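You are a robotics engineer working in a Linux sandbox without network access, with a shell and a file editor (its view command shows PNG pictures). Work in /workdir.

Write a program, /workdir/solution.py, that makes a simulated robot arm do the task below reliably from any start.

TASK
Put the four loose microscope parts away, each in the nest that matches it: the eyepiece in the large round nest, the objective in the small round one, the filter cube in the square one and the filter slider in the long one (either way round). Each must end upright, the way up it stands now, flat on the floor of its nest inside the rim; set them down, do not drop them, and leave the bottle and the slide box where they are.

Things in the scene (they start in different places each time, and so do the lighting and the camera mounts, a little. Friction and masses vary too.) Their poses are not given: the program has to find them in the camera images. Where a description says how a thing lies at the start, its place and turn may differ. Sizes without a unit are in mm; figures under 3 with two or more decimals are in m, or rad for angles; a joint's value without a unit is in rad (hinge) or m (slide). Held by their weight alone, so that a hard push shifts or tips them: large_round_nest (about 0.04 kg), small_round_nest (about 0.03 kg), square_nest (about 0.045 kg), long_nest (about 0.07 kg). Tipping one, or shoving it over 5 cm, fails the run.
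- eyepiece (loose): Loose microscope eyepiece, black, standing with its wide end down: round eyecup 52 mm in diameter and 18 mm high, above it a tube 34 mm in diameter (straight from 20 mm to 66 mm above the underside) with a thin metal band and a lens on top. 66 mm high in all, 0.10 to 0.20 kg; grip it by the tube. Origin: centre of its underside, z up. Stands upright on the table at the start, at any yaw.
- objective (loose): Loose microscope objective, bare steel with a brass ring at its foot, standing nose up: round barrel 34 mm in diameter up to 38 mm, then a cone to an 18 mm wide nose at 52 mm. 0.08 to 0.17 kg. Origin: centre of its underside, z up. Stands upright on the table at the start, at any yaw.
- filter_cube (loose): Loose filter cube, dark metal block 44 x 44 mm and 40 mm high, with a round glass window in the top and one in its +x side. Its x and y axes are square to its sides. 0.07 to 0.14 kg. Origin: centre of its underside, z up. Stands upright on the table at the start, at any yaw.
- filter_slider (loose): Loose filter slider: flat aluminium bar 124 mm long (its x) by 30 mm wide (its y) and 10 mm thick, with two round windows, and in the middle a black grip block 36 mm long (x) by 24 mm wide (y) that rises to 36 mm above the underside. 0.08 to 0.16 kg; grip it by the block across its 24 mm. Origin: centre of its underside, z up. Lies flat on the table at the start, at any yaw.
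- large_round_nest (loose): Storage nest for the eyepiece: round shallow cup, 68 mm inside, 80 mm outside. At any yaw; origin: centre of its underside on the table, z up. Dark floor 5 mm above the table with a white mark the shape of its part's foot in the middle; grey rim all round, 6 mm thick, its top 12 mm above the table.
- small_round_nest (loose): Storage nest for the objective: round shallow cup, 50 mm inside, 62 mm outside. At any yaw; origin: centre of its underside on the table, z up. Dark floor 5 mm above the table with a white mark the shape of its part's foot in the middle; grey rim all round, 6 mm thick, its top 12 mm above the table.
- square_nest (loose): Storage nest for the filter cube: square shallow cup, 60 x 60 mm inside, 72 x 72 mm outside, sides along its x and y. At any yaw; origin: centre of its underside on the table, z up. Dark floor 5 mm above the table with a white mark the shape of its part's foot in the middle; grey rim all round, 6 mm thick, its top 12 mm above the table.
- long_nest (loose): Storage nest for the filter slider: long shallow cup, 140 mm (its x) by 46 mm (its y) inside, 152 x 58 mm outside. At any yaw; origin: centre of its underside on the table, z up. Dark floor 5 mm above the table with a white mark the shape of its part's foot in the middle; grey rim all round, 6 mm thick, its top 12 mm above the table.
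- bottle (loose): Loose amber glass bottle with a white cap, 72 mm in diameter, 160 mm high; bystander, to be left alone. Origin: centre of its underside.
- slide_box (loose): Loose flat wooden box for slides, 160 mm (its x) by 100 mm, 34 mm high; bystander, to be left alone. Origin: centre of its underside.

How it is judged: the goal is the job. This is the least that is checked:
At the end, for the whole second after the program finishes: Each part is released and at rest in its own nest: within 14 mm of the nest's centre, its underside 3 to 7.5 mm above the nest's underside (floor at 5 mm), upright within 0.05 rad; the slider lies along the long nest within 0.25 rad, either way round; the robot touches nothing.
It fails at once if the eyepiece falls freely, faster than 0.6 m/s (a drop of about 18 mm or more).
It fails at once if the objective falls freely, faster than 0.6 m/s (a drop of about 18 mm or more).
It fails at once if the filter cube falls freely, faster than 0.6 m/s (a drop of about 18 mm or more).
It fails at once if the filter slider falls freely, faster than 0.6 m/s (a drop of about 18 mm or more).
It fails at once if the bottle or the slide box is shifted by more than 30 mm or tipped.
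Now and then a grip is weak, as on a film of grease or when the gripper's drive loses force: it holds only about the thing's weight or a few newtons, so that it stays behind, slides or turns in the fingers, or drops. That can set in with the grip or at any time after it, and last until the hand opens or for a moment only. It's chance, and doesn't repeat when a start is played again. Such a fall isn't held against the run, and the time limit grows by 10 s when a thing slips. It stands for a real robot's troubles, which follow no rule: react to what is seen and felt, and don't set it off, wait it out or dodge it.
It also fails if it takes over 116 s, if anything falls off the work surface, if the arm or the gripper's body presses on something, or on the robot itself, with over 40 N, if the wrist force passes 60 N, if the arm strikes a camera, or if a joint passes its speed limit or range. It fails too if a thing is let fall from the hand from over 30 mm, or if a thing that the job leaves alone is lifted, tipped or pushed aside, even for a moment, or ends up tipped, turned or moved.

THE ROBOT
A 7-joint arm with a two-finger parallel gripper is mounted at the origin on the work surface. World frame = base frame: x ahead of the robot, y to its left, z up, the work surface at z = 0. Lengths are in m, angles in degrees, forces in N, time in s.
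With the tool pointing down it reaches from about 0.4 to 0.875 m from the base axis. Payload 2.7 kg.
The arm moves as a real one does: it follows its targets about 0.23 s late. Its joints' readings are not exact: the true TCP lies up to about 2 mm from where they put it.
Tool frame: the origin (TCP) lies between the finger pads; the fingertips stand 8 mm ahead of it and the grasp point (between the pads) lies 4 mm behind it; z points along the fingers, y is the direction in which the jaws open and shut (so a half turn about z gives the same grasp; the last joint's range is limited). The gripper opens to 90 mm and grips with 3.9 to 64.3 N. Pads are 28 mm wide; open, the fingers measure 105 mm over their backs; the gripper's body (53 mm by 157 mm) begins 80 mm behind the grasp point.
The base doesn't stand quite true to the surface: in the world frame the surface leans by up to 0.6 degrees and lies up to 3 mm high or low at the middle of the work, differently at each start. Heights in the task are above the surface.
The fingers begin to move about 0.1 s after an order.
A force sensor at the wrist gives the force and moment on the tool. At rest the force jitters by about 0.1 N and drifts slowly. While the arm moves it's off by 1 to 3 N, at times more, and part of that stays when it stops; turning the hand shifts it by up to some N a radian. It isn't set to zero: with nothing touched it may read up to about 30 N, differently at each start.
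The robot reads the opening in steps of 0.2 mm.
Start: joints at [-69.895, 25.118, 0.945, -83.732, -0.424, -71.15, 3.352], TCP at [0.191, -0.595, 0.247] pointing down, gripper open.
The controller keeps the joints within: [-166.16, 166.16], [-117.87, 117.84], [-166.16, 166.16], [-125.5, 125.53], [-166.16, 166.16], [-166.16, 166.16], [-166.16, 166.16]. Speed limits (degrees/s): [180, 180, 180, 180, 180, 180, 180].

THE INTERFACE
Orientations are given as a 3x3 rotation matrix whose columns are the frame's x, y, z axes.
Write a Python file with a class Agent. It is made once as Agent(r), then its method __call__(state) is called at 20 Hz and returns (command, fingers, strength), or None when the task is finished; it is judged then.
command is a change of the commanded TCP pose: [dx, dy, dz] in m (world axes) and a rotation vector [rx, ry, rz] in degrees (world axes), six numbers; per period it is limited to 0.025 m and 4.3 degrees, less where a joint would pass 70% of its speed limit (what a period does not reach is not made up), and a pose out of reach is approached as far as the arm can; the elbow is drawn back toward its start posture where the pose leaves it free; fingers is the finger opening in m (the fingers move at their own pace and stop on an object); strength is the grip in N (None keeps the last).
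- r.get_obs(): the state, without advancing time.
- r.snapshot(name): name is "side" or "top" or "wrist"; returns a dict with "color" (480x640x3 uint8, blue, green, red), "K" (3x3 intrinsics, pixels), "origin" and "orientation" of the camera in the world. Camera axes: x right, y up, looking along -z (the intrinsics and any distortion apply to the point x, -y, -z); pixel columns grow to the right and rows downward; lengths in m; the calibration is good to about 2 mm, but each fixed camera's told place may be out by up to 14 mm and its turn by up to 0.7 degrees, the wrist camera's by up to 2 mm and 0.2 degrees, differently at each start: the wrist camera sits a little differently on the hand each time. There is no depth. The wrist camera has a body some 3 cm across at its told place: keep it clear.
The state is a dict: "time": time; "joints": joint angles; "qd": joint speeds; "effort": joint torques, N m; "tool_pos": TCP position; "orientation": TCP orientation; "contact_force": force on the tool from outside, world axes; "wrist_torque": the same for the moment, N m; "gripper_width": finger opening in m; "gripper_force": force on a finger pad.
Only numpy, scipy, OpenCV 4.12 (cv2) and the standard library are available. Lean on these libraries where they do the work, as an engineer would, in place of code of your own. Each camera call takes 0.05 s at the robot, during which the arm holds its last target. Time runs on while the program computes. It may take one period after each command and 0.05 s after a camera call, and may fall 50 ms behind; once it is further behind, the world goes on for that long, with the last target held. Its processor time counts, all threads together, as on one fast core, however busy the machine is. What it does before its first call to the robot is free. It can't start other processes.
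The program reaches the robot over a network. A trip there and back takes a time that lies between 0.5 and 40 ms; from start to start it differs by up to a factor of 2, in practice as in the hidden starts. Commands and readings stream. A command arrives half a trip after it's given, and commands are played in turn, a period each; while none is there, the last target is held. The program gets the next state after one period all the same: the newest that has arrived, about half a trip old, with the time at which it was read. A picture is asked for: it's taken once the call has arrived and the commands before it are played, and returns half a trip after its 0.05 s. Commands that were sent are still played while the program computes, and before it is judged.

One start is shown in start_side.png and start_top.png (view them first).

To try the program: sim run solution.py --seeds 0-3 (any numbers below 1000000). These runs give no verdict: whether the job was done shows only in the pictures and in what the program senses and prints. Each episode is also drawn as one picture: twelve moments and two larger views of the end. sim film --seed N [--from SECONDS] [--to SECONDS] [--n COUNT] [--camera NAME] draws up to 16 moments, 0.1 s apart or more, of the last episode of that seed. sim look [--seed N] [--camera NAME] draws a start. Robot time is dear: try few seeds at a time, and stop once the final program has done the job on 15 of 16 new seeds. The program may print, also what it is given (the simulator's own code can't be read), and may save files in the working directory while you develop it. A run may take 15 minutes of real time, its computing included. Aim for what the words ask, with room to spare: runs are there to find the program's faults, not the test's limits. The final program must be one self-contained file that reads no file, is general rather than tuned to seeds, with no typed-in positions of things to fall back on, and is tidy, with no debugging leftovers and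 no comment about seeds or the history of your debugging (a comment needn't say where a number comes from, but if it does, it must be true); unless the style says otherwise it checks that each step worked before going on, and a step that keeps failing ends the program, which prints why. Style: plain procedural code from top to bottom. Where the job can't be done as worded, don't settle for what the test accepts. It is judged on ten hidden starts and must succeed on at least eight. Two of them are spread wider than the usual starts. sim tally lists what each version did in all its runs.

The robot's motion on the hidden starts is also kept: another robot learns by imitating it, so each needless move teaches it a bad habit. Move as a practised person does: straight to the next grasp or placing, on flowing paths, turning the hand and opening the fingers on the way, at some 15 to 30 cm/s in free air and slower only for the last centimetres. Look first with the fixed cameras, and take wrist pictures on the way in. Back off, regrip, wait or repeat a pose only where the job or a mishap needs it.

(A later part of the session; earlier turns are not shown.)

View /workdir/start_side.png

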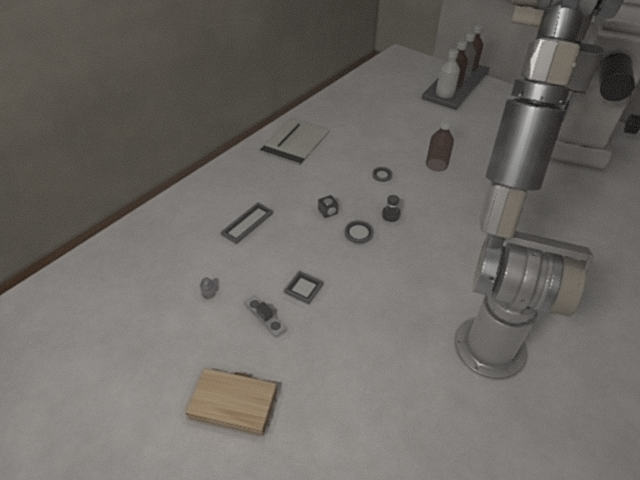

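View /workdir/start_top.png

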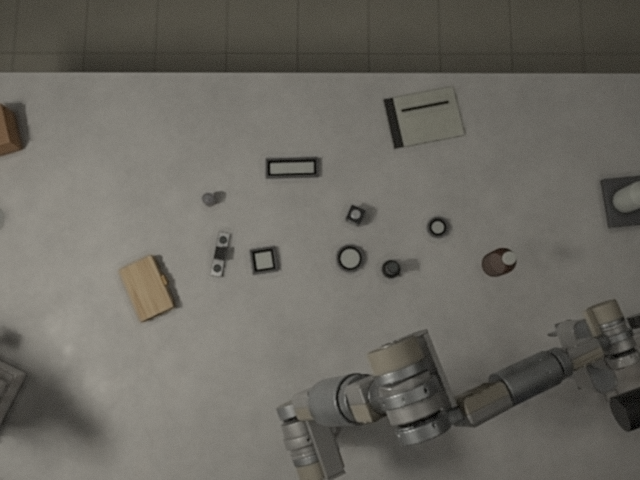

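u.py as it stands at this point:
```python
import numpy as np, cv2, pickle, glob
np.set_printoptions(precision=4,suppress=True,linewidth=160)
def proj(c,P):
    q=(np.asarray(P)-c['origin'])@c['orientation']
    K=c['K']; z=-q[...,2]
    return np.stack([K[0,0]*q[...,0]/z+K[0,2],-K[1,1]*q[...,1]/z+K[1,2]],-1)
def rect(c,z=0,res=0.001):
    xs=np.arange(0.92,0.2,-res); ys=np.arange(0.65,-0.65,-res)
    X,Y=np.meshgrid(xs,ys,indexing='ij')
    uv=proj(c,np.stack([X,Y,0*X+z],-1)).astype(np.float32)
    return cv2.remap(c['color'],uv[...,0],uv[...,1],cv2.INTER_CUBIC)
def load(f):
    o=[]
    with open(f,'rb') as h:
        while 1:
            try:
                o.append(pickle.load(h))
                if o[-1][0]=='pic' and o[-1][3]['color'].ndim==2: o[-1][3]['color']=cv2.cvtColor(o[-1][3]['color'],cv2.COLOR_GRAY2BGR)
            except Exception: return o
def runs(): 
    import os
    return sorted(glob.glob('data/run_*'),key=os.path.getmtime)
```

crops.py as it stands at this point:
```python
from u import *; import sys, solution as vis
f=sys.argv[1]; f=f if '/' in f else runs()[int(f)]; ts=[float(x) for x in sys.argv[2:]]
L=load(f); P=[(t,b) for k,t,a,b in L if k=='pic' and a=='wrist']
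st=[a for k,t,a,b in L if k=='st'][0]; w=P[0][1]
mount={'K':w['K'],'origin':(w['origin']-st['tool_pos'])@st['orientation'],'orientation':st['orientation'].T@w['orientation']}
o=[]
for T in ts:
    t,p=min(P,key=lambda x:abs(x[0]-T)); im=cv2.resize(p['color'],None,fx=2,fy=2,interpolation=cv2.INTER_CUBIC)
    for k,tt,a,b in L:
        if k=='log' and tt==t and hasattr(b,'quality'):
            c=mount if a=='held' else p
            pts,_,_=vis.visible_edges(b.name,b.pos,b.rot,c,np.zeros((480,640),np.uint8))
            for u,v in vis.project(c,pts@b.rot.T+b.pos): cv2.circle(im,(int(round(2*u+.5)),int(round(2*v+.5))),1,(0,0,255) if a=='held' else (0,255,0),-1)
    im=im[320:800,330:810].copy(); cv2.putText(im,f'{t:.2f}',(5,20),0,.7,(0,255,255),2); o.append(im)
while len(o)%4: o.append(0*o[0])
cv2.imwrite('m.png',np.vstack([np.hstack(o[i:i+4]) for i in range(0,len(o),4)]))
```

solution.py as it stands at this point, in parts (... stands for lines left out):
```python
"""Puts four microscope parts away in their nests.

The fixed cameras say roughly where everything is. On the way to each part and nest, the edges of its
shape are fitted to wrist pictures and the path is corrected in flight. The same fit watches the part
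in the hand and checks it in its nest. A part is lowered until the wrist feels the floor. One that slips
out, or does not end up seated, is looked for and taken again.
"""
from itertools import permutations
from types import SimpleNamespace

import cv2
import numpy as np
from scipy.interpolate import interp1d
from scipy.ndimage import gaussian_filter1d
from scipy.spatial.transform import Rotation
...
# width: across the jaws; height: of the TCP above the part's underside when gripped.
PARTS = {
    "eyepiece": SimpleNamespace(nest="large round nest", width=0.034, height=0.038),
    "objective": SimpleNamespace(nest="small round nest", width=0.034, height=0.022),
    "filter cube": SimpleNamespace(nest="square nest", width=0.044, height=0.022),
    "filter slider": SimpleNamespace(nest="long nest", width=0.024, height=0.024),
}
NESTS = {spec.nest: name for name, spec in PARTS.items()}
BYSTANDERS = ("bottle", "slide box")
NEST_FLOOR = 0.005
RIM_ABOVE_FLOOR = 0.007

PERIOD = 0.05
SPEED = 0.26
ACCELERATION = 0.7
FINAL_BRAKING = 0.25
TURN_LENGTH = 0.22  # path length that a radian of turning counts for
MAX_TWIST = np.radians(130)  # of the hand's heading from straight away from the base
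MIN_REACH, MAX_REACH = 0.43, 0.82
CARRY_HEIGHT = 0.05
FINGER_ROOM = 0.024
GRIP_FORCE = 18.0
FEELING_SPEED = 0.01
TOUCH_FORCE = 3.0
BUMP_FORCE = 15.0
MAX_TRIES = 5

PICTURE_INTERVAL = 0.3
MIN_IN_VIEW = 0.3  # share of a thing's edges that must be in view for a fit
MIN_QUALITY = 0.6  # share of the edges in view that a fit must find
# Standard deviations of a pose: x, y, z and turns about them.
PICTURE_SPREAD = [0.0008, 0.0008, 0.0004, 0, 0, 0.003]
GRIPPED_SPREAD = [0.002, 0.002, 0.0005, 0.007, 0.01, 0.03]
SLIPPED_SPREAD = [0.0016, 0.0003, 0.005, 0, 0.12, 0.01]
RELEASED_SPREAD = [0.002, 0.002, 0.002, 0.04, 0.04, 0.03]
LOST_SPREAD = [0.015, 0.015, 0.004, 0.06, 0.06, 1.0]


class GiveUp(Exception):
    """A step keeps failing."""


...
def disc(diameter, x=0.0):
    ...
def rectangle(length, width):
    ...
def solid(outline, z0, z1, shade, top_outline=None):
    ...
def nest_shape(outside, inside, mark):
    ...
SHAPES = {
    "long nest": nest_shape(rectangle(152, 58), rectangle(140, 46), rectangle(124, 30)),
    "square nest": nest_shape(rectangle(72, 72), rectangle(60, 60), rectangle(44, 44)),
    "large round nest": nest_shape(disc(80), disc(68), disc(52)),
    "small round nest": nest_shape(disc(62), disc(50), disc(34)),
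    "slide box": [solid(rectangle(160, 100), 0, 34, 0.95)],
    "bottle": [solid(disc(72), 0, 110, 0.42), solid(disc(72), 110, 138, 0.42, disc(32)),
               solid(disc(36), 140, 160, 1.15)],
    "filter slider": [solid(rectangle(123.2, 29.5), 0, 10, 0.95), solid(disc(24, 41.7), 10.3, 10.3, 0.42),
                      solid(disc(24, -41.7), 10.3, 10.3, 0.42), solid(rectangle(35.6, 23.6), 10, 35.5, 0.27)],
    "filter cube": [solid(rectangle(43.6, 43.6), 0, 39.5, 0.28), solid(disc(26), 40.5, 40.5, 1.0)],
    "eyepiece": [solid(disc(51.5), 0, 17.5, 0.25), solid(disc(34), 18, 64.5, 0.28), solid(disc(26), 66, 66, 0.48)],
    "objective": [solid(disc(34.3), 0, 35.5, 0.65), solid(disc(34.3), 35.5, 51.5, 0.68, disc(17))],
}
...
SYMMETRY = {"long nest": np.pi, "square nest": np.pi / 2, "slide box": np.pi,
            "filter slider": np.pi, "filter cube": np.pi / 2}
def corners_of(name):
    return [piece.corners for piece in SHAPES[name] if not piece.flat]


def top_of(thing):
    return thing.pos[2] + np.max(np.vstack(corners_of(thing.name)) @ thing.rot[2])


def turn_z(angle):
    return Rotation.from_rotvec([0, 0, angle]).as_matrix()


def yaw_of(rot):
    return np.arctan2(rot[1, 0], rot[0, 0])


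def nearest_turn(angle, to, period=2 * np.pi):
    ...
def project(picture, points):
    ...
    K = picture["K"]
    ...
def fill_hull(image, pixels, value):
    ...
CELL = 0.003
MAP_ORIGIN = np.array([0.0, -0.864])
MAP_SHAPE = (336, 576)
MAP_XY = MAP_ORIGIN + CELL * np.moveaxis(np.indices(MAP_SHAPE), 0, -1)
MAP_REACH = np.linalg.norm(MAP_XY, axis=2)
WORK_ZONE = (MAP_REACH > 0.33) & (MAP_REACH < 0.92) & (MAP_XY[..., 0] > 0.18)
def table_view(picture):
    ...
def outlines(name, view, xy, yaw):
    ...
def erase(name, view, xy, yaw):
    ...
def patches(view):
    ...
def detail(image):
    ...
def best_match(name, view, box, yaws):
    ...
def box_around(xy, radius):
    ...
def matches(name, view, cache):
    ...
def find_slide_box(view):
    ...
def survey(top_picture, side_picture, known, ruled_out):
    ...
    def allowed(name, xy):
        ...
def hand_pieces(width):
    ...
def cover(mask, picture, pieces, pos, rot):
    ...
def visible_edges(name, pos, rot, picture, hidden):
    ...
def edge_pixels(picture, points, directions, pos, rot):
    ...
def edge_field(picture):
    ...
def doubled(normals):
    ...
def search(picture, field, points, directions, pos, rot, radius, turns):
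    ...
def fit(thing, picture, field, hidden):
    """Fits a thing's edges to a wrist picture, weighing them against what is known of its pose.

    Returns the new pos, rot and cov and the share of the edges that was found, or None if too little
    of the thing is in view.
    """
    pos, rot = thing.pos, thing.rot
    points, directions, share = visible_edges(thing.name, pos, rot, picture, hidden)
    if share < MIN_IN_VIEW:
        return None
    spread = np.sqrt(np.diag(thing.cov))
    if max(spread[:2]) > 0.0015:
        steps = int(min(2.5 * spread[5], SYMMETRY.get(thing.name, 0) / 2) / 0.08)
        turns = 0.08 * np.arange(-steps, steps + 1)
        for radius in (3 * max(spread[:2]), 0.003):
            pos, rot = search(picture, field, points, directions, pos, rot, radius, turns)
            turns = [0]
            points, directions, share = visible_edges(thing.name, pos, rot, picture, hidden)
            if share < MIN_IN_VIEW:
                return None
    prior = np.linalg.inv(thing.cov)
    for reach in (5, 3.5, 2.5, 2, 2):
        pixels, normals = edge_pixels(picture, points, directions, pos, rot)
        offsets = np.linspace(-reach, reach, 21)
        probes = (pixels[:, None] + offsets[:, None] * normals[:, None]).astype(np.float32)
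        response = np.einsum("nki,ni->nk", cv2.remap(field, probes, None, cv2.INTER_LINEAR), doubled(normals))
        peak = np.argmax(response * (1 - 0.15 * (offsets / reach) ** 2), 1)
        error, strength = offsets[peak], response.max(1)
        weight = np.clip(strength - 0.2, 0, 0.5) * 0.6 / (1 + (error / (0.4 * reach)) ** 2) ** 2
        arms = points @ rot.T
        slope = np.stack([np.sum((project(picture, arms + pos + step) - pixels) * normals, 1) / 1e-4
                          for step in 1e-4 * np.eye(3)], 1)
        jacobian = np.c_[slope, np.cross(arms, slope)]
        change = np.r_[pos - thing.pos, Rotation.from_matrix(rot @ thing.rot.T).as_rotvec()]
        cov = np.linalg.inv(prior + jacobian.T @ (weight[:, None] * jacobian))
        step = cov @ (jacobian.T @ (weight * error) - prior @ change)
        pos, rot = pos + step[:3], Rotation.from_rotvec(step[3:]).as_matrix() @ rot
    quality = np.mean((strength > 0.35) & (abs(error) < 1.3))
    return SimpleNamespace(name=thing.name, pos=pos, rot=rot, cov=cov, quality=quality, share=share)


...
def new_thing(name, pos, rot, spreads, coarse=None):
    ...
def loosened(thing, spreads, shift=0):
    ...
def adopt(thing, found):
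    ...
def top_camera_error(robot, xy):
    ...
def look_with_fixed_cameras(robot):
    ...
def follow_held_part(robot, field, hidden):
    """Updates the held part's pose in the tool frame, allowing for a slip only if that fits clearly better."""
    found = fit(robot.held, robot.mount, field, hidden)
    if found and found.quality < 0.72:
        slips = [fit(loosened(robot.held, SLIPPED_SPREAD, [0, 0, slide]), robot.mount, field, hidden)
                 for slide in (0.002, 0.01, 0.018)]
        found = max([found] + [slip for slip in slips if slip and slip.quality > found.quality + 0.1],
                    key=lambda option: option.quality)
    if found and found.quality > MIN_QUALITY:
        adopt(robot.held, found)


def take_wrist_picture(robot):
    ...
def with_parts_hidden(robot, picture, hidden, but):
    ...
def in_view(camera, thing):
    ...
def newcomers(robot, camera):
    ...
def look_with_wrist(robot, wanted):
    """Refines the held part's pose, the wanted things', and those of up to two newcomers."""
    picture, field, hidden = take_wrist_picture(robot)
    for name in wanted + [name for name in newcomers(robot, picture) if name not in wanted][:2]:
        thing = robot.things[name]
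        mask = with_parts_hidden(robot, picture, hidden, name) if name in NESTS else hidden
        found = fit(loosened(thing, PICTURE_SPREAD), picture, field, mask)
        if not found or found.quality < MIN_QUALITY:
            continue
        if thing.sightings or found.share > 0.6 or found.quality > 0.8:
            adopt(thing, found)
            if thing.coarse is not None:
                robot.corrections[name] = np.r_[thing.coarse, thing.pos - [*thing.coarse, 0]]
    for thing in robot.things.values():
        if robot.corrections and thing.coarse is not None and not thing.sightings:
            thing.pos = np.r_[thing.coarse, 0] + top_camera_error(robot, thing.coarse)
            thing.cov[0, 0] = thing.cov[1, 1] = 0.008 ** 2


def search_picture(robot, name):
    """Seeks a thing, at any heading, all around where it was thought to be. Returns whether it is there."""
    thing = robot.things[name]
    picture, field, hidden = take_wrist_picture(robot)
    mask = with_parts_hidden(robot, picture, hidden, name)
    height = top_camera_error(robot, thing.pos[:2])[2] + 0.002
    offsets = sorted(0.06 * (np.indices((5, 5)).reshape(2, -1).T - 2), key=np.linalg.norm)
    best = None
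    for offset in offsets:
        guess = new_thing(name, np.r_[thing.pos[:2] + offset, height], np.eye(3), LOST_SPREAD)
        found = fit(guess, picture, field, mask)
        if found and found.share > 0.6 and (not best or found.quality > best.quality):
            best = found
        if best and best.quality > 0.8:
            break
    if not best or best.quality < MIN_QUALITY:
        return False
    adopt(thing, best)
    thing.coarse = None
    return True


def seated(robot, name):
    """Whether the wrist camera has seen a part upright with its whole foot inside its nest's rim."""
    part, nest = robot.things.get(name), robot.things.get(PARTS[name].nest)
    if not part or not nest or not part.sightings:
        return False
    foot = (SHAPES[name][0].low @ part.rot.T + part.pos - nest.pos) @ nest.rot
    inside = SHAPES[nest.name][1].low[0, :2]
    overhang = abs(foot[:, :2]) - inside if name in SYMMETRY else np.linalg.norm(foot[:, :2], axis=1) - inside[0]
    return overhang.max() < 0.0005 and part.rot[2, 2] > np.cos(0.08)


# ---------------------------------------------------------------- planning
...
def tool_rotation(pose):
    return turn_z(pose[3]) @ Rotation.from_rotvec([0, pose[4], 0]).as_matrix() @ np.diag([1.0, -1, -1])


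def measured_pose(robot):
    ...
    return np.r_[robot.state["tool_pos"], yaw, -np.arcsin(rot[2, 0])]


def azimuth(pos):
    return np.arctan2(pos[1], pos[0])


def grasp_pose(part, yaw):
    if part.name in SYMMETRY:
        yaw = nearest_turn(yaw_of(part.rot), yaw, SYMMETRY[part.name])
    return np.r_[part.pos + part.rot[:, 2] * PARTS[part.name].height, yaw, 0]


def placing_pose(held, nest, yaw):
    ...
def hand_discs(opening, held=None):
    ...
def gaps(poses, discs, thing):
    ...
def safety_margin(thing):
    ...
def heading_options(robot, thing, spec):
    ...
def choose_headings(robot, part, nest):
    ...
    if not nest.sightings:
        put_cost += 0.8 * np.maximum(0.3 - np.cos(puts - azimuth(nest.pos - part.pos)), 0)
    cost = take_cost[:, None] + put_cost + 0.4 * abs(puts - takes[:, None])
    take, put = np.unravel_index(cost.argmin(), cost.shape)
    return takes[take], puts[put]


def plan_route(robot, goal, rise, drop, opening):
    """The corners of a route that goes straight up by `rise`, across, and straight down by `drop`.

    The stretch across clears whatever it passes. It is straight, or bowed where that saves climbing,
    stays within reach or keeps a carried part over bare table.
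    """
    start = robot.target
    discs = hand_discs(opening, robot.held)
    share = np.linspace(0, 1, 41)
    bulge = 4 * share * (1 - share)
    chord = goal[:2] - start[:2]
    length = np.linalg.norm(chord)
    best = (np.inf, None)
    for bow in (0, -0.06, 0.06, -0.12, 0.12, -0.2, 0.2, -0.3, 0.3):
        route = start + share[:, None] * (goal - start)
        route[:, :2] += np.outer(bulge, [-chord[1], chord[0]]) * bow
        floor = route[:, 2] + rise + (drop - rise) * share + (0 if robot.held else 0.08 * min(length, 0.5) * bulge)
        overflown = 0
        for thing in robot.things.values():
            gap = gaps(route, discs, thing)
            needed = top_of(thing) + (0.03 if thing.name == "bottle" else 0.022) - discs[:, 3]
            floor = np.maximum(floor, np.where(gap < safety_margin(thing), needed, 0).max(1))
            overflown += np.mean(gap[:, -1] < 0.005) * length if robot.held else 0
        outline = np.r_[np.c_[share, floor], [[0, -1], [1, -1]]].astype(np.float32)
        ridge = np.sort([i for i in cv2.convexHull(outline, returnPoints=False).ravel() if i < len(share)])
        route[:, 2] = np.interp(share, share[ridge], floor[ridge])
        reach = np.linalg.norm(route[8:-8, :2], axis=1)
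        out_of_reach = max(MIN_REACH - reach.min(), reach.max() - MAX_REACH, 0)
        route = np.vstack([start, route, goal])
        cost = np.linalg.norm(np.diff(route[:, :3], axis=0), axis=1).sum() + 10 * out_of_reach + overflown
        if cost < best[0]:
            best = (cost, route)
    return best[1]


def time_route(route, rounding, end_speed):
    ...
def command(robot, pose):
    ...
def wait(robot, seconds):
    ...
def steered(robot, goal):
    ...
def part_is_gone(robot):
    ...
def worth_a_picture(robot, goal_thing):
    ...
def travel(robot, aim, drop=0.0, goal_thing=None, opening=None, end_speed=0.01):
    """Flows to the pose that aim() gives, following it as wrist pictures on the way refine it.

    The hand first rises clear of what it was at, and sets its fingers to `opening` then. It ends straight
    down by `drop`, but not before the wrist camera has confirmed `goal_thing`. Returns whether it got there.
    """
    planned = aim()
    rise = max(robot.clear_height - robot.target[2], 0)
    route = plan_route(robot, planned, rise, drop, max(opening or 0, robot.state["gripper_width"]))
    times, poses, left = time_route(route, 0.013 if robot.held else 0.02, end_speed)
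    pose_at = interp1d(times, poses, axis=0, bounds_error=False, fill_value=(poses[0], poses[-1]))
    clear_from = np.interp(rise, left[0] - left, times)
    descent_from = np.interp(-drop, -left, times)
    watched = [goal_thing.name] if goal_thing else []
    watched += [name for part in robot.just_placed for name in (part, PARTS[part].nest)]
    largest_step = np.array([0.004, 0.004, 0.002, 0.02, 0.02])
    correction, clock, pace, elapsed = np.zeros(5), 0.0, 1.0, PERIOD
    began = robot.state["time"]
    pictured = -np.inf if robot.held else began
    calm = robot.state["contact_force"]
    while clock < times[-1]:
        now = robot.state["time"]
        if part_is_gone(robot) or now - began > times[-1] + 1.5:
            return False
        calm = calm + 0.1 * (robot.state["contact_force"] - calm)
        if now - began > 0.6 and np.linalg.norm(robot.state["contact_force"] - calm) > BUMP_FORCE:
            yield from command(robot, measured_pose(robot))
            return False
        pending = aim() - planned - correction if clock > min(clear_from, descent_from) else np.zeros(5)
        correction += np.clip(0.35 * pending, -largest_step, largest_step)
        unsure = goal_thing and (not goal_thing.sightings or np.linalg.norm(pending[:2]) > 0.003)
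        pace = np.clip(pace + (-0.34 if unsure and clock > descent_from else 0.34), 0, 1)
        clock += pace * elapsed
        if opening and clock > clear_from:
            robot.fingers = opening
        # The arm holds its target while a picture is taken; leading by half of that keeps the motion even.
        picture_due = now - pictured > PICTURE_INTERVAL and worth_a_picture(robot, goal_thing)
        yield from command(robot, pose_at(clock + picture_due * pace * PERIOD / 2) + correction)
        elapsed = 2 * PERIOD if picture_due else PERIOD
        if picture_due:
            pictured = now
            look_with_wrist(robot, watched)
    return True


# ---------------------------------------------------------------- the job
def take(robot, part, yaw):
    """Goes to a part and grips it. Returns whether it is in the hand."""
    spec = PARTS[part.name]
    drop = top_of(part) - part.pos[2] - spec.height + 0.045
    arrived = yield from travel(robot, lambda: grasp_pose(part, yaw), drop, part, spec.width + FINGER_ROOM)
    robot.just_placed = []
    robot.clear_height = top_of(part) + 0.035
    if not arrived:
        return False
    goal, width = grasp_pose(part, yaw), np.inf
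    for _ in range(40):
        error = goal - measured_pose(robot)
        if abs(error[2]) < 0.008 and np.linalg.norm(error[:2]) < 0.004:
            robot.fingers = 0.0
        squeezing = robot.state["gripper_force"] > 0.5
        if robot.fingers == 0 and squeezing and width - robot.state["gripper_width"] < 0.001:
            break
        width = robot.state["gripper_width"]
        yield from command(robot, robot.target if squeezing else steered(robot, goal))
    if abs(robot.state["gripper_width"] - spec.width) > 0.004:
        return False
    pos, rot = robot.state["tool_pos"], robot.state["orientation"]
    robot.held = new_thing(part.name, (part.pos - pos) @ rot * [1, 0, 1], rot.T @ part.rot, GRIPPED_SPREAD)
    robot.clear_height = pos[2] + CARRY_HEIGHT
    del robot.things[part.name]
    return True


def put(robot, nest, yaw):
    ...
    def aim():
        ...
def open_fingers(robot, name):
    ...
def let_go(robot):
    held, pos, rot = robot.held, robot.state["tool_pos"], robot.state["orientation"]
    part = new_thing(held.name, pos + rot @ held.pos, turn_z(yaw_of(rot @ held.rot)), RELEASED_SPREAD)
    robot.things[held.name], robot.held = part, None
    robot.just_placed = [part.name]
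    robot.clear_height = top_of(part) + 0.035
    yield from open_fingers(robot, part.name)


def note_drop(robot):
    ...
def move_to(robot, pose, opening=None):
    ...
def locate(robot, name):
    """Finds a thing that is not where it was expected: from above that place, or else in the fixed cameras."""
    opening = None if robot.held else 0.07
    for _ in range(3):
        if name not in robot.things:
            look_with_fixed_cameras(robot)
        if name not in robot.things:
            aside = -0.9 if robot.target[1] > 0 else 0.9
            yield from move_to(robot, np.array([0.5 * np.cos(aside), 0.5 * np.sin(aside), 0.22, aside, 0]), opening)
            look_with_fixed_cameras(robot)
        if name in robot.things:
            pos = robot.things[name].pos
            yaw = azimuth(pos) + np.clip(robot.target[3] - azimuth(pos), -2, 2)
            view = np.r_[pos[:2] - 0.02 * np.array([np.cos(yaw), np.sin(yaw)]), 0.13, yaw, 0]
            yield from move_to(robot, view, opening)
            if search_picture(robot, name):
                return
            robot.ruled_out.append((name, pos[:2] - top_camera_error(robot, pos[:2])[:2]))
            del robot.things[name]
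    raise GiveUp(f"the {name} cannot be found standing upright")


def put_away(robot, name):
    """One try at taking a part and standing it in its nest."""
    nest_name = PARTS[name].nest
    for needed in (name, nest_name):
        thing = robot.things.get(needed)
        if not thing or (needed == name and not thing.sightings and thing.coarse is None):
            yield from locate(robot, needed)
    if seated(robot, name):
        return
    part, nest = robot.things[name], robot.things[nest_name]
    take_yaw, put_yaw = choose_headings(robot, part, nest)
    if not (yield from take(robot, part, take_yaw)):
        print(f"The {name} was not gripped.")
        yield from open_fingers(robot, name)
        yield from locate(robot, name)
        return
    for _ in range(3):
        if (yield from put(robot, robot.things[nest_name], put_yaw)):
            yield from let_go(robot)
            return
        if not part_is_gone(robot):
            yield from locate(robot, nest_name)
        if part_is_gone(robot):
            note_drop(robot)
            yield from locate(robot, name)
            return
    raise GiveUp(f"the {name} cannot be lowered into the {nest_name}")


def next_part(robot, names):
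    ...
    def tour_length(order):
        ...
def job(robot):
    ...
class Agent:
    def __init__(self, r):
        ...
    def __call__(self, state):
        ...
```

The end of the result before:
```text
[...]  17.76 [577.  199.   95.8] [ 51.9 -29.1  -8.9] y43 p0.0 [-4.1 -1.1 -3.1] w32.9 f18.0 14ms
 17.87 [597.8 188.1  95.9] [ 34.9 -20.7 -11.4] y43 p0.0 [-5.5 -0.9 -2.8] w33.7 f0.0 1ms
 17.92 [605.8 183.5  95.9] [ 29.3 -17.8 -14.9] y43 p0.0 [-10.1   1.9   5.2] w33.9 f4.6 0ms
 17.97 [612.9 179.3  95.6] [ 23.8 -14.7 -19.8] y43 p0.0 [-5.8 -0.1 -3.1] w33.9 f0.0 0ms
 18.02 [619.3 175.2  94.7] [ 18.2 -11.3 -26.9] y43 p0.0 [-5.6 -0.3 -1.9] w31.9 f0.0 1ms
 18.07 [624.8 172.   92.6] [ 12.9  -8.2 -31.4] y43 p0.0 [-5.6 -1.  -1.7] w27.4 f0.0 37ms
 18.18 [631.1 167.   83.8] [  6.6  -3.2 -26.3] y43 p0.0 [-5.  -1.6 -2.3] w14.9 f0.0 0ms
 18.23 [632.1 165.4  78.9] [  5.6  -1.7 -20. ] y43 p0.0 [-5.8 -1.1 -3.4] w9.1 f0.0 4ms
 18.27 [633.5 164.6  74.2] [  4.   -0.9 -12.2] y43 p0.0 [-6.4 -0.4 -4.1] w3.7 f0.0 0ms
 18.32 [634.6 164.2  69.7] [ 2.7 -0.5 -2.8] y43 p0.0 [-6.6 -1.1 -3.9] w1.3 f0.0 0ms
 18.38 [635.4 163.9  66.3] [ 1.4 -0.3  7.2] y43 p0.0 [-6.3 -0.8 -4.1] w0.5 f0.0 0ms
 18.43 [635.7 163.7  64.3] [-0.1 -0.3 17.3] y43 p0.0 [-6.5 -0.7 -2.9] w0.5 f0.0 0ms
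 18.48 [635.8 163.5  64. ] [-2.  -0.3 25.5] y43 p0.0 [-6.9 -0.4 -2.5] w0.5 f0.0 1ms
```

```bash
cd /workdir; cat > kin.py <<'E'
from u import *; from scipy.spatial.transform import Rotation as Ro; from scipy.optimize import least_squares
def fk(q,x,sg):
    q=np.atleast_2d(q); R=np.tile(np.eye(3),(len(q),1,1)); p=np.zeros((len(q),3))
    off=[(0,0,x[0]),(0,0,0),(x[1],x[7],x[2]),(0,0,0),(x[3],x[8],x[4]),(0,0,0),(x[5],x[9],x[6])]
    for i in range(7):
        ax=np.array([0,0,1.]) if i%2==0 else np.array([0,1.,0])
        R=R@Ro.from_rotvec(np.radians(q[:,i:i+1])*ax*sg[i]).as_matrix(); p=p+R@np.array(off[i])
    return p,R@Ro.from_rotvec([0,0,x[10]]).as_matrix()
SG=[1,1,1,-1,1,-1,1]
if __name__=='__main__':
    S=[a for f in runs() for k,t,a,b in load(f) if k=='st'][::7]
    q=np.array([s['joints'] for s in S]);P=np.array([s['tool_pos'] for s in S]);O=np.array([s['orientation'] for s in S])
    def res(x):
        p,R=fk(q,x,SG); return np.r_[(p-P).ravel(),.3*(R-O).ravel(),1e-4*x]
    r=least_squares(res,[.3,0,.5,0,.5,0,.3,0,0,0,3.]); print(r.x,np.abs(r.fun).max()); np.save('kin.npy',r.x); print(q.min(0),q.max(0))
E
python3 kin.py; python3 crops.py -1 17.76 18.07 18.62 19.45
```

View /workdir/pics/part_0_4.png

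```text
[ 0.2254 -0.0005  0.5159  0.0053  0.4305  0.0012  0.3042  0.0263 -0.06    0.0004  3.1416] 0.02145696443763434
[ -69.8981    6.9126  -23.678  -124.7143  -14.3425  -71.1529 -102.3927] [ 52.1937  44.3533  20.1001 -82.6024   8.6958 -31.4651 100.2247]
```

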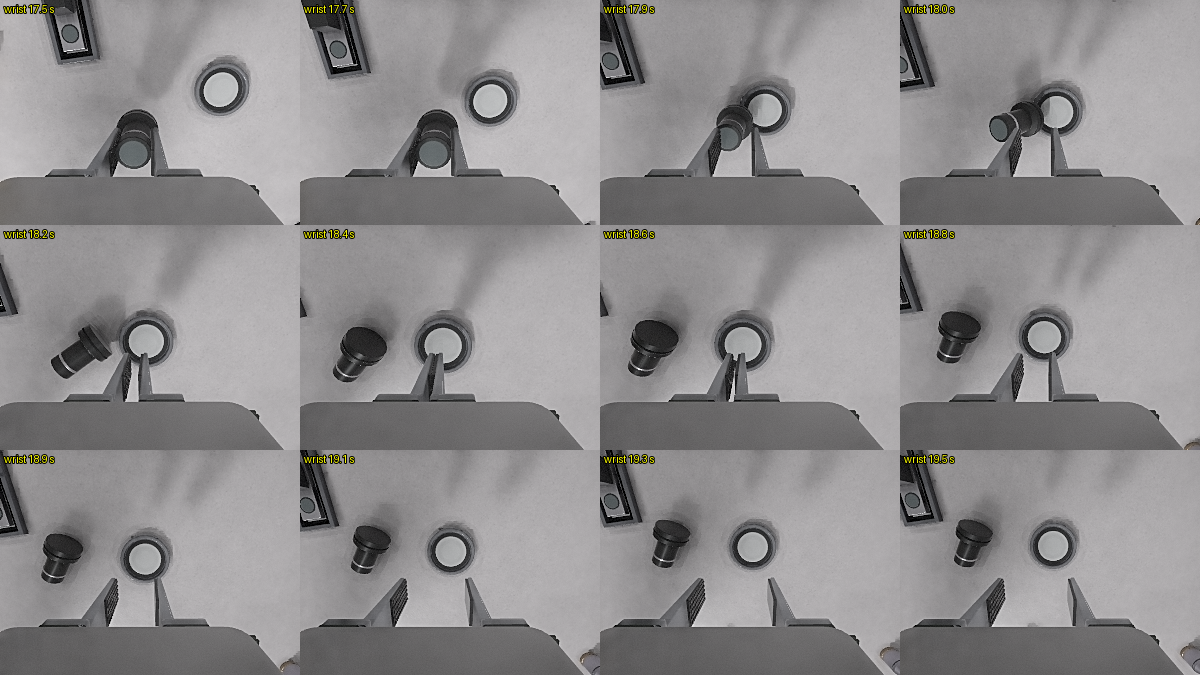

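```bash
cd /workdir; cat > t4.py <<'E'
from u import *; import solution as S; from scipy.spatial.transform import Rotation as Ro
for f in runs():
    A=[a for k,t,a,b in load(f) if k=='st']; a=min(A,key=lambda a:a['joints'][3]); print(a['time'],a['joints'].round(),a['tool_pos'],np.hypot(*a['tool_pos'][:2]))
def j(r,tw,p):
    R=S.tool_rotation([0,0,0,np.radians(tw),np.radians(p)]); w=np.array([r,0,.03])-.304*R[:,2]-[0,0,.225]; d=np.linalg.norm(w)
    c=(d*d-.516**2-.43**2)/2/.516/.43
    if abs(c)>1: return '   far          '
    b=np.arccos(c); f=np.arctan2(np.hypot(*w[:2]),w[2])+np.arctan2(.516*np.sin(b),.43+.516*np.cos(b))
    e=Ro.from_matrix((S.turn_z(np.arctan2(w[1],w[0]))@Ro.from_rotvec([0,f,0]).as_matrix()).T@R@S.turn_z(np.pi)).as_euler('ZYZ',degrees=True)
    return f"{np.degrees(b):4.0f}{e[0]:5.0f}{e[1]:4.0f}{e[2]:5.0f}"
for p in (0,38,-38,57,-57):
  print('pitch',p)
  for tw in (0,30,60,90,120,150): print(f'{tw:4d}',' | '.join(j(r,tw,p) for r in (.42,.5,.6,.72)))
E
python3 t4.py
```

```text
5.8833 [  12.   15.    3. -123.   -7.  -41.   81.] [0.433  0.0583 0.0952] 0.436935849469054
12.2333 [ -21.   24.   -4. -125.    3.  -32. -102.] [ 0.3679 -0.2015  0.0247] 0.4194370343573691
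14.8333 [  30.   25.  -11. -124.    9.  -32.   38.] [0.4014 0.1143 0.0245] 0.41741015649980046
19.4583 [  43.   23.    3. -123.   -2.  -34.  -23.] [0.3364 0.2909 0.0308] 0.4447183794061395
16.275 [  31.   28.    0. -113.   -0.  -39.  -11.] [0.4519 0.2381 0.0401] 0.5107749848218868
pitch 0
   0  126    0  31   -0 |  115    0  37   -0 |  100    0  44   -0 |   80    0  54   -0
  30  126   -0  31  -30 |  115   -0  37  -30 |  100    0  44  -30 |   80    0  54  -30
  60  126    0  31  -60 |  115    0  37  -60 |  100    0  44  -60 |   80    0  54  -60
  90  126    0  31  -90 |  115   -0  37  -90 |  100   -0  44  -90 |   80    0  54  -90
 120  126    0  31 -120 |  115    0  37 -120 |  100    0  44 -120 |   80   -0  54 -120
 150  126    0  31 -150 |  115    0  37 -150 |  100    0  44 -150 |   80    0  54 -150
pitch 38
   0  100    0  76   -0 |   87    0  83   -0 |   67   -0  94   -0 |   33    0 113   -0
  30  103  -13  73  -13 |   90  -14  80  -15 |   72  -14  90  -18 |   40  -15 106  -23
  60  111  -27  64  -23 |   99  -27  70  -28 |   82  -27  77  -34 |   57  -28  89  -41
  90  122  -45  52  -29 |  112  -44  56  -36 |   97  -42  61  -44 |   76  -40  68  -54
 120  135  -73  40  -27 |  126  -70  41  -37 |  112  -64  42  -49 |   94  -56  46  -63
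 150  147 -121  33  -12 |  137 -115  29  -23 |  124 -103  25  -40 |  107  -83  23  -65
pitch -38
   0  153 -180  34  180 |  142 -180  26  180 |  129 -180  17  180 |  112 -180   7  180
  30  147  121  33 -168 |  137  115  29 -157 |  124  103  25 -140 |  107   83  23 -115
  60  135   73  40 -153 |  126   70  41 -143 |  112   64  42 -131 |   94   56  46 -117
  90  122   45  52 -151 |  112   44  56 -144 |   97   42  61 -136 |   76   40  68 -126
 120  111   27  64 -157 |   99   27  70 -152 |   82   27  77 -146 |   57   28  89 -139
 150  103   13  73 -167 |   90   14  80 -165 |   72   14  90 -162 |   40   15 106 -157
pitch 57
   0   89    0  95   -0 |   74    0 104   -0 |   51    0 117   -0 |    far          
  30   93  -16  91  -11 |   79  -17  99  -14 |   57  -19 111  -19 |    far          
  60  103  -32  81  -18 |   91  -33  87  -23 |   73  -35  95  -30 |   44  -39 107  -42
  90  118  -51  68  -17 |  108  -52  71  -24 |   93  -53  75  -33 |   73  -53  81  -45
 120  135  -80  58   -6 |  126  -81  58  -15 |  114  -81  58  -26 |   97  -78  58  -40
 150  153 -124  64   14 |  143 -127  58    2 |  131 -126  51   -9 |  115 -122  43  -22
pitch -57
   0  162 -180  89  180 |  152 -180  69  180 |  138 -180  54  180 |  122 -180  41  180
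  30  153  124  64  166 |  143  127  58  178 |  131  126  51 -171 |  115  122  43 -158
  60  135   80  58 -174 |  126   81  58 -165 |  114   81  58 -154 |   97   78  58 -140
  90  118   51  68 -163 |  108   52  71 -156 |   93   53  75 -147 |   73   53  81 -135
 120  103   32  81 -162 |   91   33  87 -157 |   73   35  95 -150 |   44   39 107 -138
 150   93   16  91 -169 |   79   17  99 -166 |   57   19 111 -161 |    far
```

```bash
cd /workdir; cp solution.py v1.py; python3 - <<'E'
s=open('solution.py').read()
def R(a,b):
    global s
    assert s.count(a)==1,(s.count(a),a)
    s=s.replace(a,b)
def B(a,b,new):
    global s
    i=s.index(a); j=s.index(b,i); s=s[:i]+new+s[j:]
R('''out, or does not end up seated, is looked for and taken again.
''','''out, or does not end up seated, is looked for and taken again; a round one that has toppled is taken
with the hand tilted and stood up on the way to its nest.
''')
R('''NESTS = {spec''','''TOPPLED = {"eyepiece": np.radians(100.6), "objective": np.pi / 2}  # lean of the axis when lying on the table
NESTS = {spec''')
R('''RELEASED_SPREAD =''','''ROLLING_SPREAD = [0.002, 0.002, 0.0004, 0, 0, 0.04]
RELEASED_SPREAD =''')
R("LOST_SPREAD = [0.015, 0.015, 0.004, 0.06, 0.06, 1.0]","LOST_SPREAD = [0.015, 0.015, 0.004, 0.06, 0.06, 0.2]")
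R('''def turn_z(angle):
    return Rotation.from_rotvec([0, 0, angle]).as_matrix()
''','''def lying(thing):
    return abs(thing.rot[2, 2]) < 0.3


def turn_y(angle):
    return Rotation.from_rotvec([0, angle, 0]).as_matrix()


def turn_z(angle):
    return Rotation.from_rotvec([0, 0, angle]).as_matrix()
''')
R("Rotation.from_rotvec([0, pose[4], 0]).as_matrix() @","turn_y(pose[4]) @")
R('''        steps = int(min(2.5 * spread[5], SYMMETRY.get(thing.name, 0) / 2) / 0.08)
        turns = 0.08 * np.arange(-steps, steps + 1)
''','''        turn_step = 0.08 if abs(points[:, 0]).max() > 0.04 else 0.13
        steps = int(2.5 * spread[5] / turn_step) if thing.name in SYMMETRY or lying(thing) else 0
        turns = turn_step * np.arange(-steps, steps + 1)
''')
R("for slide in (0.002, 0.01, 0.018)]","for slide in (0.002, 0.01, 0.018, 0.026)]")
R("fit(loosened(thing, PICTURE_SPREAD), picture, field, mask)","fit(loosened(thing, ROLLING_SPREAD if lying(thing) else PICTURE_SPREAD), picture, field, mask)")
B("def search_picture","def seated",'''def search_picture(robot, name):
    """Seeks a thing, however it may rest, all around where it was thought to be. Returns whether it is there."""
    thing = robot.things[name]
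    picture, field, hidden = take_wrist_picture(robot)
    mask = with_parts_hidden(robot, picture, hidden, name)
    table = top_camera_error(robot, thing.pos[:2])[2] + 0.002
    corners = np.vstack(corners_of(name))
    places = thing.pos[:2] + sorted(0.06 * (np.indices((5, 5)).reshape(2, -1).T - 2), key=np.linalg.norm)
    guesses = [(thing.pos[:2] + (thing.rot @ corners.mean(0))[:2], thing.rot)]
    guesses += [(xy, turn_z(yaw)) for xy in places for yaw in np.arange(0, SYMMETRY.get(name, 0.1), np.pi / 4)]
    if name in TOPPLED:
        guesses += [(xy, turn_z(yaw) @ turn_y(TOPPLED[name])) for xy in places for yaw in np.arange(8) * np.pi / 4]
    best = SimpleNamespace(quality=0)
    for xy, rot in guesses:
        turned = corners @ rot.T
        pos = np.r_[xy - turned.mean(0)[:2], table - turned[:, 2].min()]
        found = fit(new_thing(name, pos, rot, LOST_SPREAD), picture, field, mask)
        if found and found.share > 0.6 and found.quality > best.quality:
            best = found
        if best.quality > 0.8:
            break
    if best.quality < 0.66:
        return False
    adopt(thing, best)
    thing.coarse = None
    return True


''')
B("def grasp_pose","def plan_route",'''def grasp_pose(part, yaw, pitch):
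    """The hand pose that grips a part, with the heading nearest to `yaw` that suits it."""
    axis, height = part.rot[:, 2], PARTS[part.name].height
    if lying(part):
        place = part.pos + axis * (height + 0.005) + [0, 0, 0.003]
        return np.r_[place, nearest_turn(azimuth(axis), yaw, np.pi), pitch]
    if part.name in SYMMETRY:
        yaw = nearest_turn(yaw_of(part.rot), yaw, SYMMETRY[part.name])
    return np.r_[part.pos + axis * height, yaw, pitch]


def placing_pose(held, nest, yaw):
    """The hand pose that stands the held part on the middle of the nest's floor."""
    lean = np.arctan2(held.rot[0, 2], -held.rot[2, 2])
    pose = np.array([0, 0, 0, yaw, np.clip(lean, -0.03, 0.03) - lean])
    if nest.name in SYMMETRY:
        pose[3] += nearest_turn(yaw_of(nest.rot) - yaw_of(tool_rotation(pose) @ held.rot), 0, SYMMETRY[nest.name])
    pose[:3] = nest.pos + [0, 0, NEST_FLOOR] - tool_rotation(pose) @ held.pos
    return pose


def hand_spheres(poses, opening, held=None):
    """Centres (for each pose) and radii of spheres that stand for the hand and for the part in it."""
    spheres = [(0, y, -0.101, 0.033) for y in (-0.055, 0, 0.055)]
    spheres += [(0.04, 0, -0.155, 0.035), (0.083, 0.016, -0.175, 0.025), (0, 0, -0.21, 0.05), (0, 0, -0.3, 0.08)]
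    for side in (-1, 1):
        spheres += [(x, side * (opening / 2 + 0.003), 0.001, 0.007) for x in (-0.007, 0.007)]
        spheres += [(0, side * (opening / 2 + 0.008), -0.036, 0.016)]
    if held:
        corners = np.vstack([points[::max(len(points) // 16, 1)] for points in corners_of(held.name)])
        spheres += [(*point, 0) for point in corners @ held.rot.T + held.pos]
    spheres = np.array(spheres)
    rots = Rotation.from_euler("ZY", poses[:, 3:]).as_matrix() * [1, -1, -1]
    return poses[:, None, :3] + spheres[:, :3] @ rots.transpose(0, 2, 1), spheres[:, 3]


def distance_to(thing, points):
    """Level distance from points to a thing's footprint."""
    local = (points[..., :2] - thing.pos[:2]) @ turn_z(yaw_of(thing.rot))[:2, :2]
    half = SHAPES[thing.name][0].low[0, :2]
    if thing.name not in SYMMETRY:
        return np.linalg.norm(local, axis=-1) - half[0]
    return np.linalg.norm(np.maximum(abs(local) - half, 0), axis=-1)


def safety_margin(thing):
    return (0.024 if thing.name == "bottle" else 0.012) + np.sqrt(thing.cov[0, 0])


def awkwardness(robot, poses, name, at):
    """A cost for each hand pose at a part or nest: for twisting the wrist and for crowding other things."""
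    centres, radii = hand_spheres(poses, PARTS[name].width + FINGER_ROOM)
    cost = 0.25 * (poses[:, 3] - azimuth(at.pos)) ** 2
    for other in robot.things.values():
        if other.name not in (name, at.name):
            low = centres[..., 2] - radii < top_of(other) + 0.006
            shortfall = safety_margin(other) - (distance_to(other, centres) - radii)
            cost += 150 * (np.maximum(shortfall, 0) * low).max(1)
    return cost


def headings(thing):
    """The hand's headings that suit an upright thing and keep the last joint well within its range."""
    period = SYMMETRY.get(thing.name, 0.15)
    yaws = nearest_turn(yaw_of(thing.rot), azimuth(thing.pos), period) + period * np.arange(-16, 17)
    return yaws[abs(yaws - azimuth(thing.pos)) < MAX_TWIST]


def choose_headings(robot, part, nest):
    """Headings for taking and for placing that leave room, need little turning and face the camera ahead.

    A toppled part is taken with the hand tilted by half its lean, and placed with the hand tilted the other
    way. The arm can do the first only if the part's top points outward or across, the second only across.
    If the part lies otherwise, the heading for taking it is the one it has to be turned to first.
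    """
    if lying(part):
        tilt = TOPPLED[part.name] / 2
        as_it_lies = nearest_turn(azimuth(part.rot[:, 2]), azimuth(part.pos))
        takes = as_it_lies + 0.2 * np.arange(-31, 32)
        takes = takes[abs(takes - azimuth(part.pos)) < 1.7]
        puts = azimuth(nest.pos) + np.array([-1.65, -1.5, 1.5, 1.65])
        take_cost = 2.0 * (takes != as_it_lies) + 0.4 * abs(takes - as_it_lies)
    else:
        tilt, takes, puts = 0.0, headings(part), headings(nest)
        take_cost = 0.4 * abs(takes - robot.target[3])
    height = PARTS[part.name].height
    grip = grasp_pose(part, 0, 0)[:3]
    take_cost += awkwardness(robot, np.array([[*grip, yaw, tilt] for yaw in takes]), part.name, part)
    place = nest.pos + [0, 0, NEST_FLOOR + height]
    put_cost = awkwardness(robot, np.array([[*place, yaw, -tilt] for yaw in puts]), part.name, nest)
    if not nest.sightings:
        put_cost += 0.8 * np.maximum(0.3 - np.cos(puts - azimuth(nest.pos - part.pos)), 0)
    cost = take_cost[:, None] + put_cost + 0.4 * abs(puts - takes[:, None])
    take, put = np.unravel_index(cost.argmin(), cost.shape)
    return takes[take], tilt, puts[put]


''')
R("    discs = hand_discs(opening, robot.held)\n","")
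R('''        overflown = 0
        for thing in robot.things.values():
            gap = gaps(route, discs, thing)
            needed = top_of(thing) + (0.03 if thing.name == "bottle" else 0.022) - discs[:, 3]
            floor = np.maximum(floor, np.where(gap < safety_margin(thing), needed, 0).max(1))
            overflown += np.mean(gap[:, -1] < 0.005) * length if robot.held else 0
''','''        centres, radii = hand_spheres(route, opening, robot.held)
        below_tcp = route[:, 2:3] - centres[..., 2] + radii
        overflown = 0
        for thing in robot.things.values():
            distance = distance_to(thing, route)
            if distance.min() > 0.35:
                continue
            near = distance_to(thing, centres) - radii < safety_margin(thing)
            needed = top_of(thing) + (0.03 if thing.name == "bottle" else 0.022) + below_tcp
            floor = np.maximum(floor, (near * needed).max(1))
            overflown += np.mean(distance < 0.03) * length if robot.held else 0
''')
R('''        unsure = goal_thing and (not goal_thing.sightings or np.linalg.norm(pending[:2]) > 0.003)
        pace = np.clip(pace + (-0.34 if unsure and clock > descent_from else 0.34), 0, 1)
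''','''        unsure = goal_thing and (not goal_thing.sightings or np.linalg.norm(pending[:2]) > 0.003)
        losing_part = robot.held and robot.state["gripper_width"] < width - 0.001
        width = robot.state["gripper_width"]
        pace = np.clip(pace + (-0.34 if losing_part or (unsure and clock > descent_from) else 0.34), 0, 1)
''')
R('''    route = plan_route(robot, planned, rise, drop, max(opening or 0, robot.state["gripper_width"]))''','''    width = robot.state["gripper_width"]
    route = plan_route(robot, planned, rise, drop, max(opening or 0, width))''')
R("def take(robot, part, yaw):","def take(robot, part, yaw, pitch):")
R('''    drop = top_of(part) - part.pos[2] - spec.height + 0.045
    arrived = yield from travel(robot, lambda: grasp_pose(part, yaw), drop''','''    drop = top_of(part) + 0.045 - grasp_pose(part, yaw, pitch)[2]
    arrived = yield from travel(robot, lambda: grasp_pose(part, yaw, pitch), drop''')
R("goal, width = grasp_pose(part, yaw), np.inf","goal, width = grasp_pose(part, yaw, pitch), np.inf")
R('''    robot.held = new_thing(part.name, (part.pos - pos) @ rot * [1, 0, 1], rot.T @ part.rot, GRIPPED_SPREAD)
''','''    squared_up = turn_z(measured_pose(robot)[3] - goal[3]) @ part.rot
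    robot.held = new_thing(part.name, (part.pos - pos) @ rot * [1, 0, 1], rot.T @ squared_up, GRIPPED_SPREAD)
''')
R('''    part = new_thing(held.name, pos + rot @ held.pos, turn_z(yaw_of(rot @ held.rot)), RELEASED_SPREAD)
''','''    part = new_thing(held.name, pos + rot @ held.pos, rot @ held.rot, RELEASED_SPREAD)
''')
R('''            if search_picture(robot, name):
                return
''','''            for _ in range(15):
                before = robot.things[name].pos
                if not search_picture(robot, name):
                    break
                if not lying(robot.things[name]) or np.linalg.norm(robot.things[name].pos - before) < 0.001:
                    return
                yield from wait(robot, 0.3)  # it may still be rolling
''')
R('cannot be found standing upright','cannot be found in a pose that the hand can take it from')
R('''    take_yaw, put_yaw = choose_headings(robot, part, nest)
    if not (yield from take(robot, part, take_yaw)):
        print(f"The {name} was not gripped.")
        yield from open_fingers(robot, name)
        yield from locate(robot, name)
        return
''','''    take_yaw, tilt, put_yaw = choose_headings(robot, part, nest)
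    turn = nearest_turn(take_yaw - azimuth(part.rot[:, 2]), 0) if lying(part) else 0
    must_turn = abs(turn) > 0.1
    if must_turn:
        take_yaw, tilt = nearest_turn(take_yaw - turn / 2, azimuth(part.pos), np.pi) - turn / 2, 0
    if not (yield from take(robot, part, take_yaw, tilt)):
        print(f"The {name} was not gripped.")
        yield from open_fingers(robot, name)
        yield from locate(robot, name)
        return
    if must_turn:
        yield from turn_on_the_spot(robot, turn)
        yield from locate(robot, name)
        return
''')
R('''def put_away(''','''def turn_on_the_spot(robot, turn):
    """Lifts the held part a little, turns it about the vertical and lays it down again."""
    goal = measured_pose(robot) + [0, 0, 0, turn, 0]
    robot.clear_height = goal[2] + 0.025
    if (yield from travel(robot, lambda: goal, drop=0.025)):
        yield from wait(robot, 0.3)
        yield from let_go(robot)
    elif part_is_gone(robot):
        note_drop(robot)
    else:
        raise GiveUp(f"there is no room to turn the {robot.held.name}")


def put_away(''')
R("MAX_TRIES = 5","MAX_TRIES = 6")
open('solution.py','w').write(s)
E
cat > t5.py <<'E'
from u import *; import solution as S, time, sys; from types import SimpleNamespace as N
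L=load(sys.argv[1]); name=sys.argv[2]
P={t:b for k,t,a,b in L if k=='pic' and a=='wrist'}; ST={t:a for k,t,a,b in L if k=='st'}
st=ST[0]; w=P[0]
mount={'K':w['K'],'origin':(w['origin']-st['tool_pos'])@st['orientation'],'orientation':st['orientation'].T@w['orientation']}
ims=[]
for T in map(float,sys.argv[3:]):
    t=min(P,key=lambda x:abs(x-T)); s=ST[min(ST,key=lambda x:abs(x-t))]
    r=N(io=N(snapshot=lambda n:P[t]),state=s,mount=mount,held=None,corrections={},things={name:S.new_thing(name,s['tool_pos']*[1,1,0],np.eye(3),S.LOST_SPREAD)})
    _f=S.fit; Q=[]
    def f(*a):
        x=_f(*a); Q.append(round(x.quality,2) if x else 0); return x
    S.fit=f; t0=time.time(); ok=S.search_picture(r,name); S.fit=_f; b=r.things[name]
    print(t,ok,b.pos,b.rot[:,2],len(Q),sorted(Q)[-6:],time.time()-t0)
    im=cv2.resize(P[t]['color'],None,fx=1.5,fy=1.5); pts,_,_=S.visible_edges(name,b.pos,b.rot,P[t],np.zeros((480,640),np.uint8))
    for u,v in S.project(P[t],pts@b.rot.T+b.pos): cv2.circle(im,(int(round(1.5*u+.25)),int(round(1.5*v+.25))),1,(0,0,255),-1)
    ims.append(im)
cv2.imwrite('m.png',np.hstack(ims))
E
python3 t5.py data/run_222930933_23767.pkl eyepiece 19.45 27.8
```

View /workdir/m.png

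```text
19.45 True [0.5851 0.27   0.0268] [-0.9573 -0.2416 -0.1589] 226 [np.float64(0.5), np.float64(0.52), np.float64(0.53), np.float64(0.54), np.float64(0.67), np.float64(0.68)] 4.645302057266235
27.625 True [0.5851 0.273  0.0281] [-0.956  -0.2437 -0.1632] 226 [np.float64(0.51), np.float64(0.51), np.float64(0.53), np.float64(0.69), np.float64(0.7), np.float64(0.72)] 4.6001505851745605
```

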